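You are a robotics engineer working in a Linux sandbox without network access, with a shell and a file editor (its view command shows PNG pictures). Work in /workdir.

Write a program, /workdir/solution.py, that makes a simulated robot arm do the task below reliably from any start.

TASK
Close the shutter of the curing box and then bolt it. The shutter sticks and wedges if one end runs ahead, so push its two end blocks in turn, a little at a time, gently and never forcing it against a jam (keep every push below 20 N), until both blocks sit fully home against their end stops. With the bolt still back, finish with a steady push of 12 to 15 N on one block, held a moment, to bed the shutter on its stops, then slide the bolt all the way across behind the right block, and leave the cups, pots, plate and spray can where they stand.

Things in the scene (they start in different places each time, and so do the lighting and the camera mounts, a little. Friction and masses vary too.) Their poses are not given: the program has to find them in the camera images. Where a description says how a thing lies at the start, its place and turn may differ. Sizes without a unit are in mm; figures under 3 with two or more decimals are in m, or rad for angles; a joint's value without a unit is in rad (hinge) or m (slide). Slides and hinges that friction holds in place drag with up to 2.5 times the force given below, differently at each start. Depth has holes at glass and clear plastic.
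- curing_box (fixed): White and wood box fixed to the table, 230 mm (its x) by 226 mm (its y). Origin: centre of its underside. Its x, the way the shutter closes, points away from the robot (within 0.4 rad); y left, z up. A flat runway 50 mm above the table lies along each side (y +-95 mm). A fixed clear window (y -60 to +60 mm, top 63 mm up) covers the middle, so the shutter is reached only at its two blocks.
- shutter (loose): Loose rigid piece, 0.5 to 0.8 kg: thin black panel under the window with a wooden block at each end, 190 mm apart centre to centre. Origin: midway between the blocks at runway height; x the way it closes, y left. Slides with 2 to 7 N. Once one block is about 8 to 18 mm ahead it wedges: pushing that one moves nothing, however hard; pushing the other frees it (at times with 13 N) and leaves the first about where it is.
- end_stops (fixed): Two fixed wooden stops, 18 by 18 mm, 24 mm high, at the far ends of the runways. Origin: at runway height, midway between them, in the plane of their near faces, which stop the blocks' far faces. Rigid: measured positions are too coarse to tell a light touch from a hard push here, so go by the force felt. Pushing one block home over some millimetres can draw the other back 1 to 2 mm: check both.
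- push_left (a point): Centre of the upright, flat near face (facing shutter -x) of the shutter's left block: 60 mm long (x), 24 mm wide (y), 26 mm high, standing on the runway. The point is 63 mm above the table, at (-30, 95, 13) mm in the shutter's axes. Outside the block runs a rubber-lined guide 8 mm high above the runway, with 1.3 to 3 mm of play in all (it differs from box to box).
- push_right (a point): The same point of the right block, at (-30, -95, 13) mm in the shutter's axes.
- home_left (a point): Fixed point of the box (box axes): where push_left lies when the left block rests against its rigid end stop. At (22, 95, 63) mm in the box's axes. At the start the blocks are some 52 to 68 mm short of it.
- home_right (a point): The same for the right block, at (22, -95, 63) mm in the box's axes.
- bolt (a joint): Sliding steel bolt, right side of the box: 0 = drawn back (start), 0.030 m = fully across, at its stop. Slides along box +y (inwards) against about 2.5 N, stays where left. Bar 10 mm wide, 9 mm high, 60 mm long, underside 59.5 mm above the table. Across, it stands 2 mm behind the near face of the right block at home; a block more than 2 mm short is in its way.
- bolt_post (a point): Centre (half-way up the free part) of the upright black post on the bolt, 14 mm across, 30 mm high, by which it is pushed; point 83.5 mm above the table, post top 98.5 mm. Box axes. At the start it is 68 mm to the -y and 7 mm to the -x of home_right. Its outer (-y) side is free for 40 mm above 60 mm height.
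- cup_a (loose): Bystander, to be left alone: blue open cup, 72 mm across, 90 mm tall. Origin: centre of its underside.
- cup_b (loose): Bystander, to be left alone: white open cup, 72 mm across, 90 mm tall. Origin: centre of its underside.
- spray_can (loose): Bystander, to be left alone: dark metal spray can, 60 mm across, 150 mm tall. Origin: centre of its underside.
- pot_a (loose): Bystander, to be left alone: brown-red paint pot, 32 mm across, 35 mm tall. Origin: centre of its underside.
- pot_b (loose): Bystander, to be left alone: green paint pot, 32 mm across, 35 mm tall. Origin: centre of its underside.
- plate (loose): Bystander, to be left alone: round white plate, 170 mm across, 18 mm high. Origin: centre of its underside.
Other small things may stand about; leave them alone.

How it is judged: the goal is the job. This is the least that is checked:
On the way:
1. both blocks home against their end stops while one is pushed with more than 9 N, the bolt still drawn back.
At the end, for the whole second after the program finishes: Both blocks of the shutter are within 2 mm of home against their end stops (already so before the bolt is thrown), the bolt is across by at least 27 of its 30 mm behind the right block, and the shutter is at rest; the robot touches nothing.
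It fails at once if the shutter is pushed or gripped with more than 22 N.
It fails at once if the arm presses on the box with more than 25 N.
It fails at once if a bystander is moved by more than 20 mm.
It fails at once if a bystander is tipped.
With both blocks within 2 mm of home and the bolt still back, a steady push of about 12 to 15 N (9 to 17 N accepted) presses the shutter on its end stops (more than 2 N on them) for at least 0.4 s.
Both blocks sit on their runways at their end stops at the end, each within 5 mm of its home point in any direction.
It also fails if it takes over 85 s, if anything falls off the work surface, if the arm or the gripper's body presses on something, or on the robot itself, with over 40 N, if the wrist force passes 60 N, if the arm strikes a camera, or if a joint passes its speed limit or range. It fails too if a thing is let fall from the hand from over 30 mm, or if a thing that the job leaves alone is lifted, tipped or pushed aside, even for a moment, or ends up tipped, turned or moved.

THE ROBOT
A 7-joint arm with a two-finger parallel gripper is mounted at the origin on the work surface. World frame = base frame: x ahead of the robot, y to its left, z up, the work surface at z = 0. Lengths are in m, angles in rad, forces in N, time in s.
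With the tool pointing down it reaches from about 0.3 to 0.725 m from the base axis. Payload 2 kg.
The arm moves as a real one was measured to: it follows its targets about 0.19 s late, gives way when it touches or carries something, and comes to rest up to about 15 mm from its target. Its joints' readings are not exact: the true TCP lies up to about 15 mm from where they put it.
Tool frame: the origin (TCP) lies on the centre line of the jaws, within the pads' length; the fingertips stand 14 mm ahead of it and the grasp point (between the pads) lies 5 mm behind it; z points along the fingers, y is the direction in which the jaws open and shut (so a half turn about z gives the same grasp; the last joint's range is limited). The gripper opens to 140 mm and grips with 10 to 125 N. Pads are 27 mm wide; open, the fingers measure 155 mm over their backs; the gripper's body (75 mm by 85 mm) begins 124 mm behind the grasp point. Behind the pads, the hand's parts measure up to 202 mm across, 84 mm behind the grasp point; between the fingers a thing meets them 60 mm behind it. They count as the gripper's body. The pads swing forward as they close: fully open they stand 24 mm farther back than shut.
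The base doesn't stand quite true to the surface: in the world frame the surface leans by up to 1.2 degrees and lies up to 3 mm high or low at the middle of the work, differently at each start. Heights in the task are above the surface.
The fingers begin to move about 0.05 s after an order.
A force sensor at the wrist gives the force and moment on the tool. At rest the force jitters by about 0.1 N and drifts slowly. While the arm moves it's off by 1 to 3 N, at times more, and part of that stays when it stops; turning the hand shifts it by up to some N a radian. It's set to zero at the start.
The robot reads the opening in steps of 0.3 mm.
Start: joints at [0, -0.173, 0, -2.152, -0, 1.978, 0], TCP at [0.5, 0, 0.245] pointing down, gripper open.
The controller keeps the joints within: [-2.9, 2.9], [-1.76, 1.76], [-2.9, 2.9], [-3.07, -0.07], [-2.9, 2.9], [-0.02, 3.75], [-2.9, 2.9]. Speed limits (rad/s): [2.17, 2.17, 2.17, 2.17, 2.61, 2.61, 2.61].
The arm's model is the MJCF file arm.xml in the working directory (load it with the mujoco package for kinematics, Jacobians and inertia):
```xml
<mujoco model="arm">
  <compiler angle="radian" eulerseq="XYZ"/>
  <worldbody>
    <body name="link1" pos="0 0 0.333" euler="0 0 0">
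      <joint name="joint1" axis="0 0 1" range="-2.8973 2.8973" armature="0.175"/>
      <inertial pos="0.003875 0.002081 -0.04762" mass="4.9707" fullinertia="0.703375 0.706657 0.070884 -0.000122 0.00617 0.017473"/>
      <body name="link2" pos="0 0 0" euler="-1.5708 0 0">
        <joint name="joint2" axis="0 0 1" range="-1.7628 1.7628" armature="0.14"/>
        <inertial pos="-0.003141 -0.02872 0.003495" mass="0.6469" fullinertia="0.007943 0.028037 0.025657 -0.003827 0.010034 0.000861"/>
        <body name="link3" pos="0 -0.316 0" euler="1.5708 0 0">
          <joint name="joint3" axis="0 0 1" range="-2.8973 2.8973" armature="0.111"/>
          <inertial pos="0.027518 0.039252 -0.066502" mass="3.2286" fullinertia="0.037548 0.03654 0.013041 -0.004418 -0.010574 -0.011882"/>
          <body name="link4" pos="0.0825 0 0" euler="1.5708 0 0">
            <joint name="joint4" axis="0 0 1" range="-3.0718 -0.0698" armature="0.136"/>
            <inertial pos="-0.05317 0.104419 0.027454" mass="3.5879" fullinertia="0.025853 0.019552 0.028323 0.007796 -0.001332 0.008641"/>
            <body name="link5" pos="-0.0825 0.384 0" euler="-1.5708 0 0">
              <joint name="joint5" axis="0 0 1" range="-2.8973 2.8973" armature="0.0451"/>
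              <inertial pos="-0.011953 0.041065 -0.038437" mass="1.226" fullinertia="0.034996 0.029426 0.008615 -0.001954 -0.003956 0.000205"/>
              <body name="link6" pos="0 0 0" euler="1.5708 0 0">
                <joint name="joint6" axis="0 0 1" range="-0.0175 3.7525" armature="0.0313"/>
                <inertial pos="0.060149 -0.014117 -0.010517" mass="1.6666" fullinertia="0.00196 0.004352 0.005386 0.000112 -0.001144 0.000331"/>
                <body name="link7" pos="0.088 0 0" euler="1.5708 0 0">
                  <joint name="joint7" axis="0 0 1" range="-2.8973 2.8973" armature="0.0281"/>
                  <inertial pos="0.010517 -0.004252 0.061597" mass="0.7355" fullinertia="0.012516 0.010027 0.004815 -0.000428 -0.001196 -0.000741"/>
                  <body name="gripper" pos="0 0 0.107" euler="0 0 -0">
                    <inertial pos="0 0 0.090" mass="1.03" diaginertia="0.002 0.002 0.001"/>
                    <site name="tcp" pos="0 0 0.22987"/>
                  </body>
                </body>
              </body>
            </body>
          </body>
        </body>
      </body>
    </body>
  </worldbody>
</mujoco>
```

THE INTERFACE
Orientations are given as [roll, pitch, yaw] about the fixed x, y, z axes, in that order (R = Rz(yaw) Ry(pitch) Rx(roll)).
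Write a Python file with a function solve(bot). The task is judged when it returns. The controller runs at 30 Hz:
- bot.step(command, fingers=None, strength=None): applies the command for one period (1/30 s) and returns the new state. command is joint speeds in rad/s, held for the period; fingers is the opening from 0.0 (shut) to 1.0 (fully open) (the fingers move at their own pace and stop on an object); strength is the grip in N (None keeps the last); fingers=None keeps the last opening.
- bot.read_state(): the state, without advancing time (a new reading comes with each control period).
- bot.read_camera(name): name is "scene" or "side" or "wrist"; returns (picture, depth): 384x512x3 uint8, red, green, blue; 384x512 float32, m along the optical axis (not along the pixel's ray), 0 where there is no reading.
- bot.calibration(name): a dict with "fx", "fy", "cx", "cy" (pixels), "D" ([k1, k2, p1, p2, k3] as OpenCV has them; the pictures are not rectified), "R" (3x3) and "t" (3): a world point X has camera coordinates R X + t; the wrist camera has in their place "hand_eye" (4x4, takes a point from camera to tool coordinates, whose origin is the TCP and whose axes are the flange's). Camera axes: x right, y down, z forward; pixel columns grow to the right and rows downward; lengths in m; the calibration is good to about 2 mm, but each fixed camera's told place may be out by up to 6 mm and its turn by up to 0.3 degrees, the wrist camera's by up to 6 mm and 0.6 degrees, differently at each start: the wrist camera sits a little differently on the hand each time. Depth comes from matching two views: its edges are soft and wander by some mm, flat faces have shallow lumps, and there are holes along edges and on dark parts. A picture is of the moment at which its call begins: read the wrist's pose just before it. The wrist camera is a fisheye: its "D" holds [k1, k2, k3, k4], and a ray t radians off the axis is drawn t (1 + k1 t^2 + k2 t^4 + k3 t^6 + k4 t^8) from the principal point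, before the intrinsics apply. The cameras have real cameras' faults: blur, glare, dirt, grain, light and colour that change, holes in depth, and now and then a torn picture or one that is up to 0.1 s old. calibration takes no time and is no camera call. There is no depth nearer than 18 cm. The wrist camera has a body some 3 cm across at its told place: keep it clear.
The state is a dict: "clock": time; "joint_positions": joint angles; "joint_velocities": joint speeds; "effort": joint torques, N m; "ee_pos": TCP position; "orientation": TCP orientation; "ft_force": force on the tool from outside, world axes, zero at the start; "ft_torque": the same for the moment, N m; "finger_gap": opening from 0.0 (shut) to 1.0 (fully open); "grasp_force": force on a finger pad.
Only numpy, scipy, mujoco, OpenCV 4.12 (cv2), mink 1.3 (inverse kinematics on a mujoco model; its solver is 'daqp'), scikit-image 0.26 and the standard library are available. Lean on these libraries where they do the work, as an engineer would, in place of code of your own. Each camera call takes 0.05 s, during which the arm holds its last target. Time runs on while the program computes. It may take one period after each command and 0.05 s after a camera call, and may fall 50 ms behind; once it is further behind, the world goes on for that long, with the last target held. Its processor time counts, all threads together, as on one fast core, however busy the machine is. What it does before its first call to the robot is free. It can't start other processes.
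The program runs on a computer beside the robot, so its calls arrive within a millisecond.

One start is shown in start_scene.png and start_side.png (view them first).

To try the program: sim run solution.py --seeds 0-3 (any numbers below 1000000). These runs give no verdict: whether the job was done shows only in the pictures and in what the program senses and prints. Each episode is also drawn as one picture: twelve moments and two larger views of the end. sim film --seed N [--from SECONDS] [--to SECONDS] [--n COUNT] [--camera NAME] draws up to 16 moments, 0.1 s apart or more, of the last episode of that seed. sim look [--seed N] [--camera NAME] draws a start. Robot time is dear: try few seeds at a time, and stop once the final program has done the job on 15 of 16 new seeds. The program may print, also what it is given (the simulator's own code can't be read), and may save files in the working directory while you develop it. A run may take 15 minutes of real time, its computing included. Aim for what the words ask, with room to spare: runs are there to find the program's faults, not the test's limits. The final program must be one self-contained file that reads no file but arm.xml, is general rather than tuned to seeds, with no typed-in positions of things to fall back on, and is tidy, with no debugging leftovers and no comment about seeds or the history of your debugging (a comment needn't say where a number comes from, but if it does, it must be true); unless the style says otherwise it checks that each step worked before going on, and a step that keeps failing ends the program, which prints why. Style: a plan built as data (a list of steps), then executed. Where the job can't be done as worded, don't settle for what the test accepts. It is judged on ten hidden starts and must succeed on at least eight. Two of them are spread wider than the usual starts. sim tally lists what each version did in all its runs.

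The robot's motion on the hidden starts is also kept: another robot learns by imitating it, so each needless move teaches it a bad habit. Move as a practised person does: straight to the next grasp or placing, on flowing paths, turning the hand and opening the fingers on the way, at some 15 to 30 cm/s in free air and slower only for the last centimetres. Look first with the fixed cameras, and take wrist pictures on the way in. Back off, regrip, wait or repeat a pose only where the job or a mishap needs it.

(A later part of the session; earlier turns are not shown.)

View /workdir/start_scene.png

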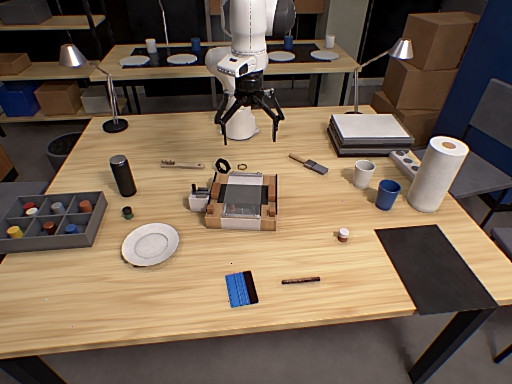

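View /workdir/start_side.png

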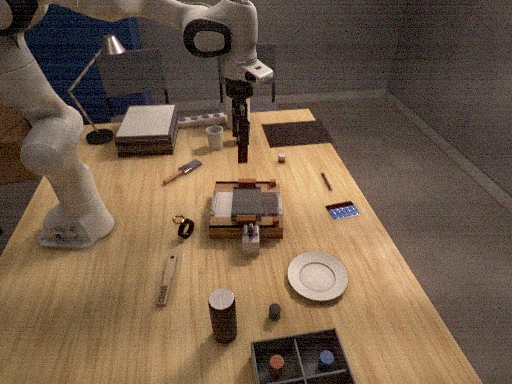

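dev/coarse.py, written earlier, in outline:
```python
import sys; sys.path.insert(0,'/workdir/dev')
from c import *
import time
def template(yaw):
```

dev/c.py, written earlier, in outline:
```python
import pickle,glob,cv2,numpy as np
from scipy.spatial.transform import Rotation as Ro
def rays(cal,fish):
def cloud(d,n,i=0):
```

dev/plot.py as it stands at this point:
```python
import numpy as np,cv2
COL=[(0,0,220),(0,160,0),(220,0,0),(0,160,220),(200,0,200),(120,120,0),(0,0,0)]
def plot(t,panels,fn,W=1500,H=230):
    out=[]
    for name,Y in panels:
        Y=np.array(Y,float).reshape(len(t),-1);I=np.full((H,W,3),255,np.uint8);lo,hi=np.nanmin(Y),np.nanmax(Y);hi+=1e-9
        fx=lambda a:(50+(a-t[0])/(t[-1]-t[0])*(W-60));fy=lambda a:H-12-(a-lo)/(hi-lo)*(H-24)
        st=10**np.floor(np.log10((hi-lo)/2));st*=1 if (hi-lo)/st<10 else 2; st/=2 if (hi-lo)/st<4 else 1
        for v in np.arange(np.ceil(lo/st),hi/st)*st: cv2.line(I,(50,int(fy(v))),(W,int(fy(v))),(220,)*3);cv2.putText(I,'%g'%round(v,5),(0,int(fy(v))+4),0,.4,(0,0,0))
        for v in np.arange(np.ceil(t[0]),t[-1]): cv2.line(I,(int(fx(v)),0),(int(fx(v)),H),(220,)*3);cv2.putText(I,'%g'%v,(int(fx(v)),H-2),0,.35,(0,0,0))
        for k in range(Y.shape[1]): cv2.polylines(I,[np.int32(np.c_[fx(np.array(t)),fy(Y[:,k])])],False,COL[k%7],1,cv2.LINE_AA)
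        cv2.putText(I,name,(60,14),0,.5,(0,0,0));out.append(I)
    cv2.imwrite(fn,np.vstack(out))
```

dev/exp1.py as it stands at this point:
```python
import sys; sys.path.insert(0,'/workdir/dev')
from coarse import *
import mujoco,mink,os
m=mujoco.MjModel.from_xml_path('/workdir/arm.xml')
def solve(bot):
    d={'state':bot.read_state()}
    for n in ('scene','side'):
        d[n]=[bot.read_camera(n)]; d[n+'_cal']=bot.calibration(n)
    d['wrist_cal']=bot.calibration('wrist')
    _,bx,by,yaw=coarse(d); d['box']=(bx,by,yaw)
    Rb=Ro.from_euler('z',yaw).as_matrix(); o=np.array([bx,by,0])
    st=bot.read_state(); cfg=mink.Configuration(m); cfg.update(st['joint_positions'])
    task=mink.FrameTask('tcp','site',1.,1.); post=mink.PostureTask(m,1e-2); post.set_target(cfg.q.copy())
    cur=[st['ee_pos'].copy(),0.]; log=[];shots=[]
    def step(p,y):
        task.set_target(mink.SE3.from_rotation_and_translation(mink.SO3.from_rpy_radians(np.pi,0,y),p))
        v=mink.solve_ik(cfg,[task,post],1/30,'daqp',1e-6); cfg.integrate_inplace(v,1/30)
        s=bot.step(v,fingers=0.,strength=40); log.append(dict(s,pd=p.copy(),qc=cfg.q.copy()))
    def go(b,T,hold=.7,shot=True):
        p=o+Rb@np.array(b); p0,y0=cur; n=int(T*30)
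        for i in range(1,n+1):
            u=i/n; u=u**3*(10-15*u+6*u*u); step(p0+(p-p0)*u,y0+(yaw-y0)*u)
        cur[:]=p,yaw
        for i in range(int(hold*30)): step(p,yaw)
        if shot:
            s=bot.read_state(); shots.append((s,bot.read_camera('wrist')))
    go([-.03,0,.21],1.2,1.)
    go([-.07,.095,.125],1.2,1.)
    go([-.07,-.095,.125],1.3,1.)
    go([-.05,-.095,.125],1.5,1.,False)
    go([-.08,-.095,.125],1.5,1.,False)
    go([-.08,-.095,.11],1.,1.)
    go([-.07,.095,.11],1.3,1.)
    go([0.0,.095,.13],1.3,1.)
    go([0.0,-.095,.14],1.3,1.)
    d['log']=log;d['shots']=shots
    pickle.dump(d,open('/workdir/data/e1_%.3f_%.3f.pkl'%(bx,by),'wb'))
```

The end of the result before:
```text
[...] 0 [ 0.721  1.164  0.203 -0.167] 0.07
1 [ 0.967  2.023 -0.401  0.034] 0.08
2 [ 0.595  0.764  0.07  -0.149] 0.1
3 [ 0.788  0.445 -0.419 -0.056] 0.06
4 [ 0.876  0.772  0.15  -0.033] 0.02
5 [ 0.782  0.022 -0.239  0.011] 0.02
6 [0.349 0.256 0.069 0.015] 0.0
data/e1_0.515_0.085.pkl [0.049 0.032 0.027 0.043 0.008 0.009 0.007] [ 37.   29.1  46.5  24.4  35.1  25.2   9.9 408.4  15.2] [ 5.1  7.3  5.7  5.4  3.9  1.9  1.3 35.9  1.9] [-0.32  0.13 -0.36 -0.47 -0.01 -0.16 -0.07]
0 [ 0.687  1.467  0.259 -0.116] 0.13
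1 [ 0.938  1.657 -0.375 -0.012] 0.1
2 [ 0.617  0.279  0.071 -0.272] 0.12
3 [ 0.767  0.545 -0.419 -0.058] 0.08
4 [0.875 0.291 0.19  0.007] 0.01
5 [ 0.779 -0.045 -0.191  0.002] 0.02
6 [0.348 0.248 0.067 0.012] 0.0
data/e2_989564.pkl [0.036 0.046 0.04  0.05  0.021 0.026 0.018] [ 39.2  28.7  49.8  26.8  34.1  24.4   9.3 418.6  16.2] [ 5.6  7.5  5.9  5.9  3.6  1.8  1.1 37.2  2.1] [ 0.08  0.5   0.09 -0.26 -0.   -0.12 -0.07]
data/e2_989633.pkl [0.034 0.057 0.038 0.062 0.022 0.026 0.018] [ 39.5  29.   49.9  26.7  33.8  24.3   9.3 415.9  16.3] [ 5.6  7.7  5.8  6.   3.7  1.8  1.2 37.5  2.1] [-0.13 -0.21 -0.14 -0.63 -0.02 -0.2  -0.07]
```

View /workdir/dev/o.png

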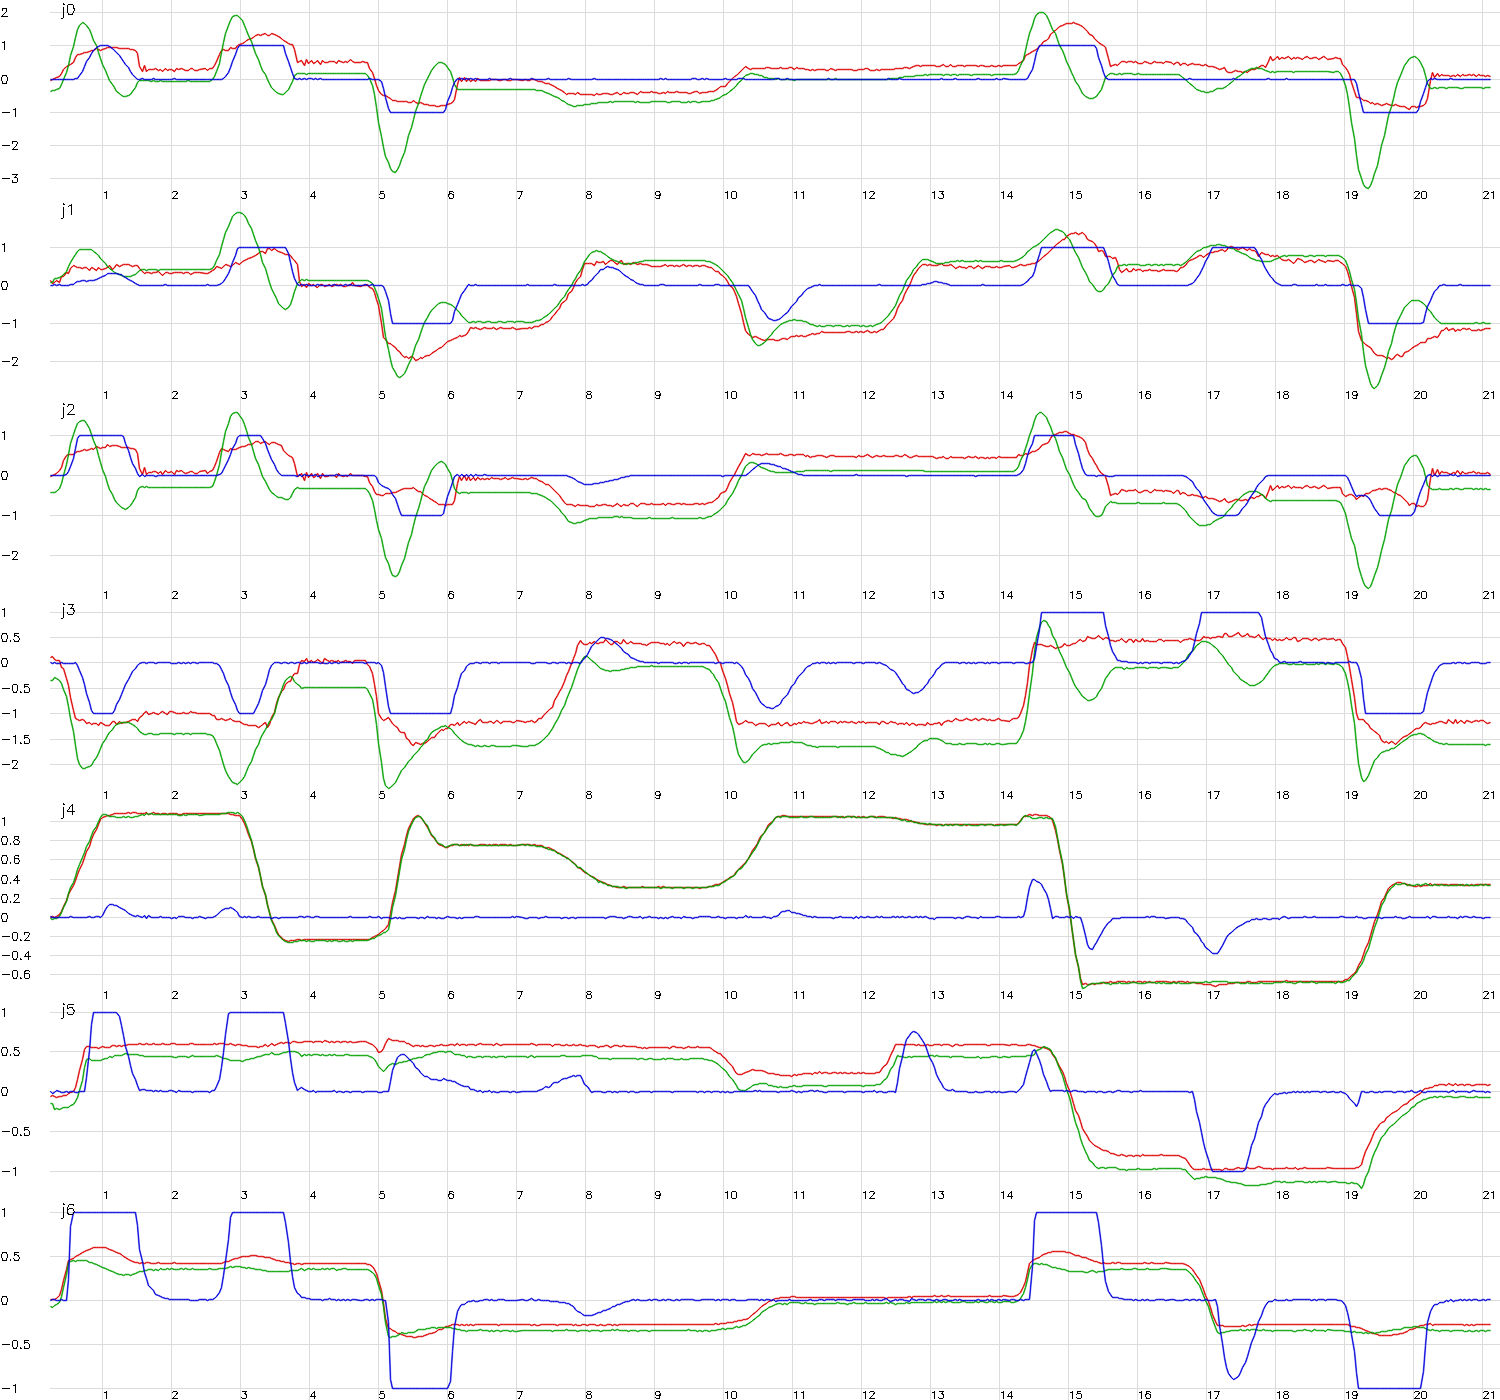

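```bash
cd /workdir; cat > dev/fine.py <<'E'
import sys; sys.path.insert(0,'/workdir/dev')
from coarse import *
from scipy.optimize import least_squares
np.set_printoptions(suppress=True,linewidth=190,precision=1)
def cuboids(l,r,b=0):
    mid=(l+r)/2
    c=[(-115,115,-113,113,50),(-115,115,108,114,58),(-115,115,-114,-108,58),(mid-20,mid+80,-83,83,58),
       (l,l+60,83,107,76),(r,r+60,-107,-83,76),(82,100,89,107,74),(82,100,-107,-89,74),
       (-9,39,-179,-113,60),(-5,35,-157,-122,69),(10,20,-170+b,-110+b,68.5),(9,21,-169+b,-157+b,98.5),(-900,900,-900,900,0)]
    return np.array(c,float)
def sdf(P,c):
    dx=np.maximum(c[:,0]-P[:,:1],P[:,:1]-c[:,1]);dy=np.maximum(c[:,2]-P[:,1:2],P[:,1:2]-c[:,3]);dz=P[:,2:]-c[:,4]
    return (np.sqrt(np.maximum(dx,0)**2+np.maximum(dy,0)**2+np.maximum(dz,0)**2)+np.minimum(np.maximum(np.maximum(dx,dy),dz),0)).min(1)
def tobox(P,p):
    c,s=np.cos(p[2]/1e3),np.sin(p[2]/1e3);x=P[:,0]-p[0];y=P[:,1]-p[1]
    return np.c_[c*x+s*y,-s*x+c*y,P[:,2]-p[3]]
def fit(d,init=None):
    cal=d['wrist_cal'];de=d['wrist'][0][1];Pc=rays(cal,True)*de[...,None]
    T=np.eye(4);T[:3,:3]=Ro.from_euler('xyz',d['state']['orientation']).as_matrix();T[:3,3]=d['state']['ee_pos'];tcp=T[:3,3].copy()
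    T=T@cal['hand_eye'];W=Pc@T[:3,:3].T+T[:3,3]
    c,_=plane(W[de>0]);n=np.r_[-c[:2],1];n/=np.linalg.norm(n);R=Ro.align_vectors([n],[[0,0,1]])[0].as_matrix()
    o=np.r_[tcp[:2],c@np.r_[tcp[:2],1]];L=((W-o)@R+np.r_[tcp[:2],0])*1e3
    dv=np.roll(L,-1,0)-np.roll(L,1,0);du=np.roll(L,-1,1)-np.roll(L,1,1);N=np.cross(du,dv);N/=np.linalg.norm(N,axis=2,keepdims=True)+1e-9
    ray=(W-T[:3,3]);ray/=np.linalg.norm(ray,axis=2,keepdims=True)+1e-9
    graz=abs((N*ray).sum(2))
    ok=(cv2.erode(np.uint8(de>0),np.ones((3,3)))>0)&(graz>.3)
    b=coarse(d,('wrist',)) if init is None else init
    p=np.array([b[1]*1e3,b[2]*1e3,b[3]*1e3,0,-38,-38]);P=L[ok];B=tobox(P,p)
    k=(abs(B[:,0])<135)&(B[:,1]<135)&(B[:,1]>-200)&(B[:,2]>8)&(B[:,2]<100);P=P[k]
    t0=time.time();p0=p.copy();P=P[::max(1,len(P)//4000)]
    for sc in (4,1):
        r=least_squares(lambda p:np.r_[sdf(tobox(P,p),cuboids(p[4],p[5])),(p-p0)[4:]*.1],p,loss='cauchy',f_scale=sc,x_scale=[1,1,8,1,1,1],max_nfev=15,ftol=1e-4);p=r.x
    return p,np.mean(abs(r.fun)<2),time.time()-t0,tobox(L[ok],p),tobox(((tcp-o)@R+np.r_[tcp[:2],0])[None]*1e3,p)[0]
if __name__=='__main__':
  allp=[]
  for f in sorted(glob.glob('data/g*')):
    d=pickle.load(open(f,'rb'));p,q,t,B,_=fit(d);print(f,p,q.round(2),round(t,3));allp.append(B)
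  for f in sorted(glob.glob('data/e1*')):
    d=pickle.load(open(f,'rb'));print(f,d['box'])
    for s,sh in d['shots']:
        e=dict(d,state=s,wrist=[sh]);p,q,t,B,tip=fit(e);allp.append(B)
        nom=tobox(s['ee_pos'][None]*1e3,np.r_[d['box'],0]*1e3)[0]
        print(p,q.round(2),round(t,3),tip,tip-nom)
  B=np.vstack(allp);A=((B[:,0]+140)).astype(int);C=((B[:,1]+200)).astype(int);k=(A>=0)&(A<280)&(C>=0)&(C<340)
  from scipy.stats import binned_statistic_2d as bs
  H=np.nan_to_num(bs(B[k,0],B[k,1],B[k,2],'median',[np.arange(-140,141),np.arange(-200,141)])[0])
  I=cv2.resize(cv2.applyColorMap(np.clip((H-40)/60*255,0,255).astype(np.uint8),cv2.COLORMAP_TURBO),None,fx=4,fy=4,interpolation=0)
  for c in cuboids(-38,-38)[:-1]: cv2.rectangle(I,(int((c[2]+200)*4),int((c[0]+140)*4)),(int((c[3]+200)*4),int((c[1]+140)*4)),(255,255,255))
  cv2.imwrite('dev/o.png',I)
  for x in(-90,0,15,90): print(x,np.median(H[x+137:x+143],0)[15:145].round(0).astype(int))
  print(np.median(H[:,55:65],1)[120:190].round(0).astype(int))
E
python dev/fine.py
```

View /workdir/dev/o.png

```text
data/g0_55360.pkl [ 527.9 -110.7 -387.    -0.6  -32.4  -32.1] 0.89 0.086
data/g1_69388.pkl [ 535.2   75.7 -335.9   -0.2  -42.4  -36.7] 0.88 0.085
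data/g2_69658.pkl [505.1 -38.6  67.4  -0.3 -37.4 -40.4] 0.89 0.094
data/g3_69710.pkl [ 522.   -42.7 -327.8   -0.5  -37.3  -37.3] 0.87 0.077
data/g4_69724.pkl [472.4 168.3 362.   -0.2 -38.3 -41. ] 0.88 0.097
data/g5_75025.pkl [ 545.6  176.3 -181.6   -0.5  -39.1  -37.4] 0.88 0.096
data/g6_75060.pkl [495.5  53.5 -97.2  -0.3 -45.2 -44.3] 0.88 0.093
data/g7_75099.pkl [ 564.2  175.  -211.3   -0.4  -38.1  -42.4] 0.89 0.115
data/e1_0.460_0.180.pkl (np.float64(0.45999999999999996), np.float64(0.17999999999999994), np.float64(0.3600000000000009))
[476.7 175.1 355.6  -0.3 -41.5 -40. ] 0.89 0.101 [-38.9   6.3 201.6] [-11.5   9.7  -8.6]
[474.3 178.5 361.1  -0.1 -36.2 -40.3] 0.93 0.077 [-80.5  96.1 118.2] [-11.3   6.9  -9.6]
[470.5 172.9 359.7  -0.2 -39.7 -33.4] 0.94 0.098 [-78.2 -81.9 117.6] [-6.1  9.6 -8.5]
[471.9 173.  351.2  -0.1 -41.2 -35.7] 0.95 0.183 [-86.  -81.2 105.6] [-6.9  9.4 -8.6]
[473.8 179.  361.4  -0.1 -36.1 -40.3] 0.93 0.1 [-84.5  94.1 102. ] [-11.2   6.2  -9.6]
[475.  177.2 360.   -0.2 -40.5 -38.4] 0.92 0.066 [ -9.2 106.5 121. ] [-11.5   8.1  -8.9]
[473.5 172.4 360.4  -0.3 -39.3 -39.8] 0.9 0.095 [ -2.5 -82.6 129.1] [-8.5 11.  -7.9]
data/e1_0.515_0.085.pkl (np.float64(0.515), np.float64(0.08499999999999996), np.float64(-0.32999999999999974))
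[ 535.7   76.6 -335.5   -0.3  -40.2  -38.4] 0.9 0.103 [-45.4   0.5 208.9] [-17.3   6.3  -4.7]
[ 533.2   78.5 -334.2   -0.1  -34.8  -38.6] 0.91 0.079 [-89.3  95.7 119.6] [-17.1   3.5  -6.3]
[ 534.1   76.6 -330.9   -0.1  -40.3  -35.1] 0.94 0.084 [-84.7 -91.9 121.9] [-17.8   4.6  -3. ]
[ 533.9   76.6 -332.3   -0.   -40.4  -33. ] 0.92 0.123 [-96.  -96.2 111.1] [-17.7   4.2  -3. ]
[ 533.    78.9 -330.1   -0.1  -34.2  -38.3] 0.92 0.084 [-86.4 100.6 103.2] [-16.7   3.   -6.7]
[ 533.9   77.2 -328.6   -0.2  -39.7  -38. ] 0.92 0.086 [-16.9 102.8 123.1] [-17.4   4.7  -7. ]
[ 533.2   75.7 -328.    -0.2  -37.3  -38. ] 0.9 0.056 [-11.3 -89.  135.6] [-17.1   5.9  -3.4]
-90 [ 0  0  0  0  0  0  0  0  0  0  0  0  0  0  0  0  0  0  0  0  0  0  0  0  0  0  0  0  0  0  0  0  0  0  0  0  0  0  0  0  0  0  0  0  0  0  0  0  0  0  0  0  0  0  0  0  0  0  0  0  0  1  1
  0  1  1  1  1  2 25 54 57 58 58 57 57 54 52 51 50 50 50 50 50 50 50 50 50 50 50 50 50 50 50 50 50 50 50 51 50 50 50 50 50 50 50 50 50 50 50 50 50 50 50 50 50 50 50 50 50 50 50 50 50 50  0
  0  0  0  0]
0 [ 0  0  0  0 58 58 58 59 59 59 59 59 59 59 59 60 59 60 59 59 60 60 60 60 60 61 61 61 64 67 70 71 71 71 71 71 71 71 71 71 71 71 71 71 71 71 71 71 71 71 71 71 71 71 71 71 71 71 71 71 71 70 68
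 65 63 60 60 60 59 59 59 59 60 59 59 60 64 73 74 76 76 76 76 76 76 76 76 76 77 76 76 76 76 76 76 76 76 76 76 76 74 69 65 59 56 56 57 56 56 57 57 56 56 56 57 57 56 57 56 57 56 56 56  0  0  0
  0  0  0  0]
15 [ 0  0  0  0  0 58 59 60 60 59 60 61 64  0  0  0 98 99 99 98 99 99 99 99 99 97 83 80 75 70 69 69 69 69 69 69 69 69 69 69 69 69 69 69 69 69 69 68 69 69 69 69 69 69 69 69 69 69 69 69 69 69 69
 69 69 69 69 69 69 69 68 68 66 66 64 61 61 61 69 74 76 76 76 76 76 76 76 76 76 76 76 76 76 76 76 76 76 76 76 76 75 66 64 57 57 57 57 56 57 57 57 57 57 56 56 56 56 56 56 56 56 57 56 56  0  0
  0  0  0  0]
90 [ 0  0  0  0  1  0  1  0  1  0  0  0  0  0  0  0  0  0  0  1  1  0  0  0  0  0  1  0  0  0  0  0  0  0  0  0  0  0  0  0  1  0  0  0  1  0  0  0  1  1  0  0  1  0  1  0  0  0  1  1  1  0  1
  0  0  1  1  1  0  1  6  5 26 56 54 57 30 36 72 73 74 75 74 74 75 74 75 74 74 75 74 74 74 74 72 65 58 52 51 50 50 50 50 50 50 50 50 50 50 50 50 50 51 51 50 50 51 50 50 49  0  0  0  0  0  0
  0  0  0  0]
[ 0  0  0  0  0  1  1  1  2 16 53 57 59 61 67 70 71 71 71 71 71 71 71 70 68 65 64 62 62 63 66 68 69 69 69 69 69 69 68 67 66 65 63 63 62 64 68 70 71 71 72 71 71 71 71  0  0  0  0  0  0  0  0
  0  0  0  0  0  0  0]
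```

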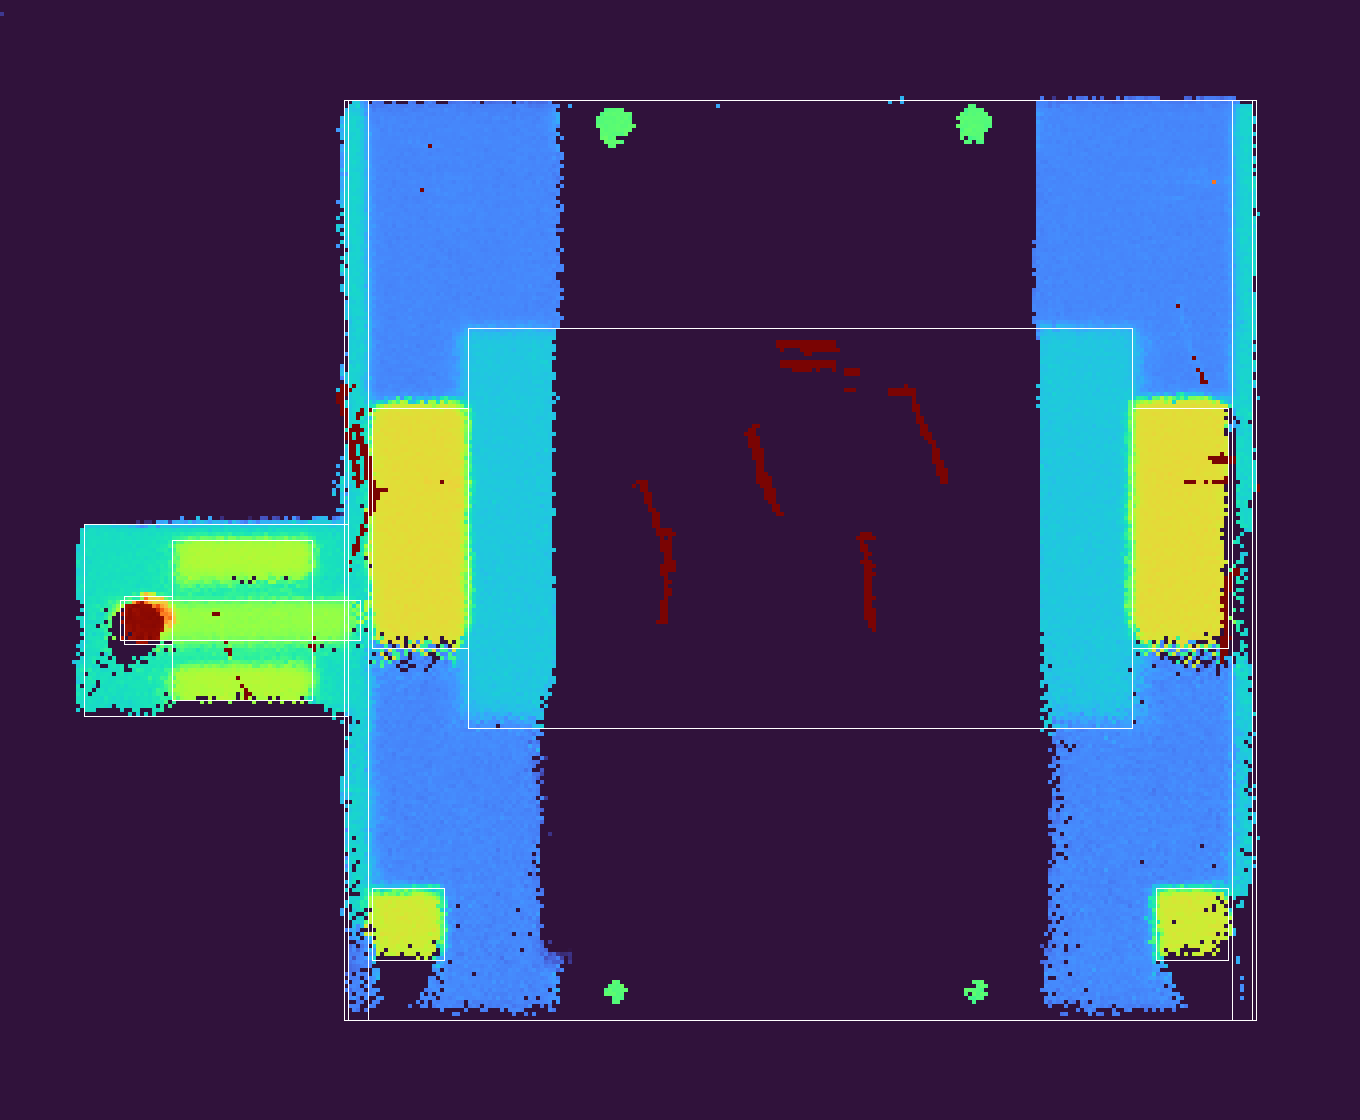

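```bash
cd /workdir; cat > dev/tip.py <<'E'
import sys; sys.path.insert(0,'/workdir/dev')
from c import *
from scipy.ndimage import map_coordinates,gaussian_filter1d
np.set_printoptions(suppress=True,linewidth=190,precision=1)
def tip(cal,im,de):
    he=cal['hand_eye'];P=(rays(cal,True)*de[...,None])[de>0]@he[:3,:3].T+he[:3,3];P*=1e3
    Q=P[(abs(P[:,0]+11)<9)&(abs(P[:,1])<16)&(P[:,2]>-14)&(P[:,2]<4)]
    x=np.median(Q[:,0]);Q=Q[abs(Q[:,0]-x)<1];y=np.percentile(Q[:,1],[10,90]).mean();Q=Q[abs(Q[:,1]-y)<4];x=np.median(Q[:,0])
    zs=np.arange(-5,36,.5);G=np.array([[x,y+dy,z] for z in zs for dy in np.arange(-4,4.1,1)])/1e3
    C=(G-he[:3,3])@he[:3,:3];K=np.array([[cal['fx'],0,cal['cx']],[0,cal['fy'],cal['cy']],[0,0,1]])
    uv=cv2.fisheye.projectPoints(C[None],np.zeros(3),np.zeros(3),K,cal['D'])[0][0]
    g=map_coordinates(im.mean(2),uv.T[::-1],order=1).reshape(len(zs),-1).mean(1);dg=gaussian_filter1d(g,3,order=1)
    D=map_coordinates(np.where(de>0,de,np.nan),uv.T[::-1],order=0)-C[:,2];on=(abs(D)<.004).reshape(len(zs),-1).mean(1)
    return np.array([x,y,zs[dg.argmax()],dg.max(),zs[0]+on.sum()*.5])
if __name__=='__main__':
  for f in sorted(glob.glob('data/e1*')):
    d=pickle.load(open(f,'rb'));print(d['wrist_cal']['hand_eye'][:3,3]*1e3)
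    for s,sh in d['shots']: print(tip(d['wrist_cal'],*sh))
  for f in sorted(glob.glob('data/g*')):
    d=pickle.load(open(f,'rb'));cal=d['wrist_cal'];he=cal['hand_eye'];de=d['wrist'][0][1];P=((rays(cal,True)*de[...,None])[de>0]@he[:3,:3].T+he[:3,3])*1e3
    r=[]
    for s in(1,-1):
        Q=P[(abs(P[:,0])<25)&(abs(P[:,1]-70*s)<10)&(P[:,2]<10)];y=np.median(Q[:,1]);Q=Q[abs(Q[:,1]-y)<.8];r+=[y,*np.percentile(Q[:,0],[2,98]),np.percentile(Q[:,2],98)]
    print(he[:3,3]*1e3,np.array(r))
E
python dev/tip.py
```

```text
[ -68.     5.4 -209.9]
[-10.1   5.   10.    0.9  13.1]
[-10.5   5.5  10.    3.3   8.2]
[-10.3   5.1  10.5   3.5   8.1]
[-10.2   5.2  11.    3.1   8.6]
[-10.4   5.1  10.    3.    8.4]
[-10.3   4.9  10.    1.3   8.1]
[-10.1   4.9  11.5   1.7   8.2]
[ -68.     5.4 -209.9]
[-9.1 -0.3  9.5  2.1 12.5]
[-8.9 -0.4 11.5  4.8 10.6]
[-8.8 -1.2 11.5  5.1  9.2]
[-8.9 -0.7 11.   4.5 11.1]
[-8.9 -1.1 11.   2.8  7.1]
[-8.6 -0.5 13.   2.6 13.3]
[-8.9 -0.5 11.5  3.1 10.8]
[ -68.     5.4 -209.9] [ 68.9  -9.3  15.6 -15.6 -70.4  -9.7  13.3 -16. ]
[ -68.     5.4 -209.9] [ 70.2  -9.1  15.3 -13.5 -70.9  -7.6  14.9 -12.8]
[ -68.     5.4 -209.9] [ 70.9 -13.3  10.5 -15.4 -69.8 -12.3  10.9 -16.6]
[ -68.1    5.4 -209.9] [ 71.1 -14.   10.1 -11.6 -70.  -13.9   9.8  -9.9]
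[ -68.     5.4 -209.9] [ 75.   -8.9  14.6 -15.6 -65.9 -10.6  12.9 -14.5]
[ -68.     5.4 -209.9] [ 69.2 -17.5   5.7 -10.9 -70.8 -17.2   8.1 -10.9]
[ -68.     5.4 -209.9] [ 69.  -10.3  12.5 -19.6 -71.4 -13.2  11.1 -17.7]
[ -68.1    5.4 -209.9] [ 72.8 -11.6  13.1 -14.3 -67.8 -11.9  12.  -14.2]
```

```bash
cd /workdir; cat > solution.py <<'E'
"""Close the curing box's shutter by pushing its two blocks in turn, bed it, and bolt it.

The fixed cameras find the box, the wrist camera places it relative to the fingertips, and
the shut fingers do all the pushing.  Lengths are in m, forces in N.  "Box axes" are those of
the task: x the way the shutter closes, y left, z up from the table.
"""
from collections import deque, namedtuple

import cv2
import mink
import mujoco
import numpy as np
from scipy.interpolate import BPoly
from scipy.optimize import least_squares
from scipy.spatial.transform import Rotation

DT = 1 / 30
LEFT, RIGHT = 1, -1
NAME = {LEFT: "left", RIGHT: "right"}
X, Y, Z = np.eye(3)

# The box.
LANE = 0.095                 # |y| of the blocks
HOME = 0.022                 # x of a block's near face at its end stop
POST = np.array([0.015, -0.163])
POST_RADIUS = 0.007
BOLT_TRAVEL = 0.030

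# The shut fingertips.
TIP_AHEAD = 0.014
TIP_HALF_X, TIP_HALF_Y = 0.0135, 0.0075

# The arm's servo and joint friction, fitted to logged motion.
JOINT_STIFFNESS = np.array([40., 30, 50, 25, 35, 25, 10])
JOINT_DAMPING = np.array([5.3, 7.8, 5.6, 5.5, 3.5, 2.0, 1.25])
FLANGE_STIFFNESS = np.repeat([400., 15.], 3)
FLANGE_DAMPING = np.repeat([37., 2.], 3)
JOINT_FRICTION = np.array([0.70, 0.95, 0.60, 0.78, 0.87, 0.78, 0.35])
JOINT_BIAS = np.array([0.23, -0.39, 0.07, -0.42, 0.17, -0.21, 0.07])


class Failure(Exception):
    """A step did not do what it should."""


def apply(frame, points):
    return points @ frame[:3, :3].T + frame[:3, 3]


def make_frame(rotation, origin):
    frame = np.eye(4)
    frame[:3, :3], frame[:3, 3] = rotation, origin
    return frame


def turn(yaw):
    return Rotation.from_euler("z", yaw).as_matrix()


def tool_frame(state):
    return make_frame(Rotation.from_euler("xyz", state["orientation"]).as_matrix(), state["ee_pos"])


# ------------------------------------------------------------------------------------ the arm

class Arm:
    """Makes the fingertips follow a path, offsetting the soft servo's lag, give and friction."""

    def __init__(self, bot, model):
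        self.bot, self.model, self.data = bot, model, mujoco.MjData(model)
        self.state = bot.read_state()
        self.target = np.array(self.state["joint_positions"])
        self.ik = mink.Configuration(model, self.target.copy())
        self.reach = mink.FrameTask("tcp", "site", 1.0, 1.0)
        self.posture = mink.PostureTask(model, 1e-2)
        self.posture.set_target(self.target.copy())
        self.joint_path = deque([self.target.copy()] * 3, maxlen=3)
        self.tip_path = deque([self.tip] * 4, maxlen=4)
        self.trim = np.zeros(3)

    @property
    def tip(self):
        return apply(tool_frame(self.state), TIP_AHEAD * Z)

    @property
    def force(self):
        return np.array(self.state["ft_force"])

    def follow(self, tip, rotation, push=np.zeros(3), touching=False):
        """One control period: be at `tip` with the tool at `rotation`, exerting the force `push`."""
        self.reach.set_target(mink.SE3.from_matrix(make_frame(rotation, tip - TIP_AHEAD * rotation[:, 2])))
        for _ in range(2):
            speeds = mink.solve_ik(self.ik, [self.reach, self.posture], DT, "daqp", 1e-6)
            self.ik.integrate_inplace(speeds, DT)
        self.joint_path.append(self.ik.q.copy())
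        before, now, after = self.joint_path
        speed, acceleration = (after - before) / (2 * DT), (after - 2 * now + before) / DT ** 2

        error = self.tip_path[0] - self.tip
        self.tip_path.append(np.array(tip))
        if not touching:
            self.trim = np.clip(self.trim + 1200 * error * DT, -3, 3)

        model, data = self.model, self.data
        data.qpos[:], data.qvel[:], data.qacc[:] = now, speed, acceleration
        mujoco.mj_kinematics(model, data)
        mujoco.mj_comPos(model, data)
        mujoco.mj_crb(model, data)
        flange, at_tip, inertial = np.zeros((6, 7)), np.zeros((3, 7)), np.zeros(7)
        hand = model.body("gripper").id
        mujoco.mj_jacBody(model, data, flange[:3], flange[3:], hand)
        mujoco.mj_jac(model, data, at_tip, None, np.array(tip), hand)
        mujoco.mj_mulM(model, data, inertial, acceleration)
        stiffness = np.diag(JOINT_STIFFNESS) + flange.T * FLANGE_STIFFNESS @ flange
        damping = np.diag(JOINT_DAMPING) + flange.T * FLANGE_DAMPING @ flange
        torque = (inertial + damping @ speed + JOINT_FRICTION * np.tanh(speed / 0.01) + JOINT_BIAS
                  + at_tip.T @ (push + self.trim + 250 * error))

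        command = np.clip((now + np.linalg.solve(stiffness, torque) - self.target) / DT, -1.8, 1.8)
        self.target += command * DT
        self.state = self.bot.step(command, fingers=0.0, strength=60)


# ------------------------------------------------------------------------------------- vision

class Camera:
    def __init__(self, bot, name):
        self.bot, self.name = bot, name
        cal = bot.calibration(name)
        matrix = np.array([[cal["fx"], 0, cal["cx"]], [0, cal["fy"], cal["cy"]], [0, 0, 1]])
        if name == "wrist":
            undistort, self.mount = cv2.fisheye.undistortPoints, np.array(cal["hand_eye"])
        else:
            undistort, self.mount = cv2.undistortPoints, np.linalg.inv(make_frame(cal["R"], cal["t"]))
        pixels = np.dstack(np.meshgrid(np.arange(512.), np.arange(384.))).reshape(-1, 1, 2)
        rays = undistort(pixels, matrix, np.array(cal["D"])).reshape(384, 512, 2)
        self.rays = np.dstack([rays, np.ones((384, 512))]).astype(np.float32)

    def points(self, solid=False):
        """A new cloud, in world axes (fixed cameras) or tool axes (wrist).

        With `solid`, the points smeared along the line of sight at depth edges are left out.
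        """
        depth = self.bot.read_camera(self.name)[1]
        keep = depth > 0
        if solid:
            slope = np.hypot(*np.gradient(depth)) * 335
            keep = (cv2.erode(keep.astype(np.uint8), np.ones((3, 3))) > 0) & (slope < 3 * depth)
        return apply(self.mount, self.rays[keep] * depth[keep, None])


def table_frame(points):
    """The frame that lies in the table top, under the world's origin."""
    x, y, z = points.T
    near = points[(abs(z) < 0.04) & (x > 0.2) & (x < 0.85) & (abs(y) < 0.45)]
    if len(near) < 1000:
        raise Failure("the table is not in the depth picture")
    near = near[::max(1, len(near) // 4000)]
    terms, inlier = np.c_[near[:, :2], np.ones(len(near))], np.ones(len(near), bool)
    for tolerance in (0.012, 0.006, 0.004, 0.003, 0.003):
        plane = np.linalg.lstsq(terms[inlier], near[inlier, 2], rcond=None)[0]
        inlier = abs(near[:, 2] - terms @ plane) < tolerance
    return make_frame(Rotation.from_rotvec([plane[1], -plane[0], 0]).as_matrix(), plane[2] * Z)


def search_box(clouds, centre, span, yaws):
    """Match the box's outline to clouds given in table axes; returns x, y, yaw and the score."""
    cell, half = 0.005, 40
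    reach = round(span / cell) + half
    deck_seen, table_seen = np.zeros((2, 2 * reach + 1, 2 * reach + 1), np.float32)
    for cloud in clouds:
        index = np.round((cloud[:, :2] - centre) / cell).astype(int) + reach
        inside, height = ((index >= 0) & (index <= 2 * reach)).all(1), cloud[:, 2]
        deck_seen[tuple(index[inside & (height > 0.038) & (height < 0.09)].T)] = 1
        table_seen[tuple(index[inside & (abs(height) < 0.01)].T)] = 1
    u, v = np.mgrid[-half:half + 1, -half:half + 1] * cell
    matches = []
    for yaw in yaws:
        x, y = np.cos(yaw) * u + np.sin(yaw) * v, np.cos(yaw) * v - np.sin(yaw) * u
        bracket = (abs(x - POST[0]) < 0.025) & (y < 0) & (y > -0.18)
        body = (abs(x) < 0.115) & (abs(y) < 0.113) | bracket
        deck = body & (abs(y) > 0.06)
        empty = (abs(x) < 0.145) & (abs(y) < 0.145) & ~deck
        score = (cv2.matchTemplate(deck_seen, np.float32(deck) - empty, cv2.TM_CCORR)
                 - cv2.matchTemplate(table_seen, np.float32(body), cv2.TM_CCORR)) / deck.sum()
        best = np.array(np.unravel_index(score.argmax(), score.shape))
        matches.append((*(centre + (best + half - reach) * cell), yaw, score.max()))
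    return max(matches, key=lambda match: match[3])


def box_distance(points, left, right, bolt):
    """Signed distance to the box, with its blocks and bolt at the given places; all in mm."""
    middle = (left + right) / 2
    parts = np.array([                                  # x from, x to, y from, y to, top
        (-115, 115, -113, 113, 50),                     # body
        (-115, 115, 108, 114, 58),                      # guides
        (-115, 115, -114, -108, 58),
        (82, 100, 89, 107, 74),                         # end stops
        (82, 100, -107, -89, 74),
        (-9, 39, -180, -113, 59.5),                     # the bolt's bracket and its cheeks
        (-5, 6, -157, -122, 71),
        (24, 35, -157, -122, 71),
        (middle - 20, middle + 80, -84, 84, 56.5),      # panel
        (left, left + 60, 83, 107, 76),                 # blocks
        (right, right + 60, -107, -83, 76),
        (10, 20, bolt - 170, bolt - 110, 68.5),         # bar and post
        (9, 21, bolt - 169, bolt - 157, 98.5)])
    x, y, z = points.T[:, :, None]
    outside = np.stack([np.maximum(parts[:, 0] - x, x - parts[:, 1]),
                        np.maximum(parts[:, 2] - y, y - parts[:, 3]), z - parts[:, 4]])
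    return (np.linalg.norm(np.maximum(outside, 0), axis=0) + np.minimum(outside.max(0), 0)).min(1)


def fit_box(points, guess, moving):
    """Refine the box's frame and `moving` (left block, right block, bolt) from a wrist cloud."""
    local = apply(np.linalg.inv(guess), points) * 1000
    x, y, z = local.T
    local = local[(abs(x) < 130) & (y > -195) & (y < 130) & (z > 15) & (z < 102)]
    if len(local) < 1500:
        raise Failure("the wrist camera sees too little of the box")
    local = local[np.random.default_rng(0).permutation(len(local))[:3000]]

    def residuals(p):
        distance = box_distance((local - p[:3]) @ turn(p[3] / 100), *p[4:])
        return np.r_[distance, 0.1 * (p[4:] - start[4:])]

    start = p = np.r_[np.zeros(4), np.array(moving) * 1000]
    for scale in (4, 1):
        fit = least_squares(residuals, p, loss="cauchy", f_scale=scale, max_nfev=10, ftol=1e-3)
        p = fit.x
    if np.mean(abs(fit.fun) < 2) < 0.75:
        raise Failure("the wrist picture does not fit the box's shape")
    return guess @ make_frame(turn(p[3] / 100), p[:3] / 1000), p[4:] / 1000


def camera_shift(points):
    """How far the wrist camera misplaces things at the fingers, from its view of the open pads."""
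    shifts = []
    for y in (0.07, -0.07):
        pad = points[(abs(points[:, 0]) < 0.025) & (abs(points[:, 1] - y) < 0.01) & (points[:, 2] < 0.01)]
        if len(pad) > 100:
            face = np.median(pad[:, 1])
            low, high = np.percentile(pad[abs(pad[:, 1] - face) < 0.001], [2, 98], axis=0)
            shifts.append([(low[0] + high[0]) / 2, face - y, high[2] + 0.0144])
    return np.clip(np.mean(shifts, 0), -0.008, 0.008) if shifts else np.zeros(3)
E
cat > dev/fake.py <<'E'
import sys; sys.path.insert(0,'/workdir'); sys.path.insert(0,'/workdir/dev')
import numpy as np,mujoco
from collections import deque
from scipy.spatial.transform import Rotation as Ro
class Fake:
    """Arm model from my own logs; `contact(tip, vel)` gives the outside force."""
    def __init__(s,contact=None,fs=1.,seed=0):
        s.m=m=mujoco.MjModel.from_xml_path('/workdir/arm.xml');m.opt.gravity[:]=0;m.opt.timestep=1/900;m.opt.noslip_iterations=3
        m.dof_frictionloss[:]=np.array([.7,.95,.6,.78,.87,.78,.35])*fs;m.dof_damping[:]=[1.3,1.8,.5,.5,.4,0,.25]
        s.d=mujoco.MjData(m);s.d.qpos[:]=[0,-.173,0,-2.152,0,1.978,0];mujoco.mj_forward(m,s.d)
        s.qc=s.d.qpos.copy();s.h=deque([s.qc.copy()]*3,maxlen=3);s.contact=contact;s.F=np.zeros(3);s.rng=np.random.default_rng(seed);s.peak=0
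    def read_state(s):
        d=s.d;return dict(clock=d.time,joint_positions=d.qpos.copy(),joint_velocities=d.qvel.copy(),ee_pos=d.site_xpos[0].copy(),orientation=Ro.from_matrix(d.site_xmat[0].reshape(3,3)).as_euler('xyz'),ft_force=s.F+s.rng.normal(size=3)*(.12+1.5*np.linalg.norm(d.qvel)),finger_gap=0)
    def step(s,v,fingers=None,strength=None):
        m,d=s.m,s.d;s.qc=s.qc+v/30;s.h.append(s.qc.copy());J=np.zeros((6,7));Jt=np.zeros((3,7));b=m.body('gripper').id;Fs=[]
        for i in range(30):
            mujoco.mj_jacBody(m,d,J[:3],J[3:],b);tip=d.site_xpos[0]+.014*d.site_xmat[0].reshape(3,3)[:,2];mujoco.mj_jac(m,d,Jt,None,tip,b)
            e=s.h[0]-d.qpos
            tau=np.array([40,30,50,25,35,25,10])*e-np.array([4,6,5,5,3,2,1])*d.qvel+J.T@(np.repeat([400,15],3)*(J@e)-np.repeat([37,2],3)*(J@d.qvel))
            F=s.contact(tip,Jt@d.qvel) if s.contact else np.zeros(3);Fs.append(F)
            d.qfrc_applied[:]=tau-np.array([.23,-.39,.07,-.42,.17,-.21,.07])+Jt.T@F;mujoco.mj_step(m,d)
        s.F=np.mean(Fs,0);s.peak=max(s.peak,np.linalg.norm(s.F));return s.read_state()
E
cat > dev/t1.py <<'E'
from fake import *
from solution import *
from plot import plot
b=Fake();a=Arm(b,mujoco.MjModel.from_xml_path('arm.xml'));R=tool_frame(a.state)[:3,:3];log=[];p0=a.tip
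for p,T in [([.45,.1,.07],1.5),([.45,.1,.07],.5),([.47,.1,.07],1.5),([.45,-.09,.07],1.2),([.45,-.09,.07],.5),([.47,-.09,.07],1.5),([.47,.09,.07],1.2),([.47,.09,.07],1)]:
    for u in np.arange(1,T*30+1)/T/30:
        u=u**3*(10-15*u+6*u*u);a.follow(p0+(p-p0)*u,R);log.append(np.r_[a.state['clock'],a.tip,a.tip-a.tip_path[0],a.trim])
    p0=np.array(p)
L=np.array(log);print(abs(L[:,4:7]).max(0)*1e3,L[:,4:7].std(0)*1e3)
plot(L[:,0],[('p',L[:,1:4]),('e',L[:,4:7]*1e3),('trim',L[:,7:])],'dev/o.png')
E
python dev/t1.py
```

View /workdir/dev/o.png

```text
[1.66591782 4.32815394 1.98943554] [0.4458675  1.58126156 0.76125786]
```

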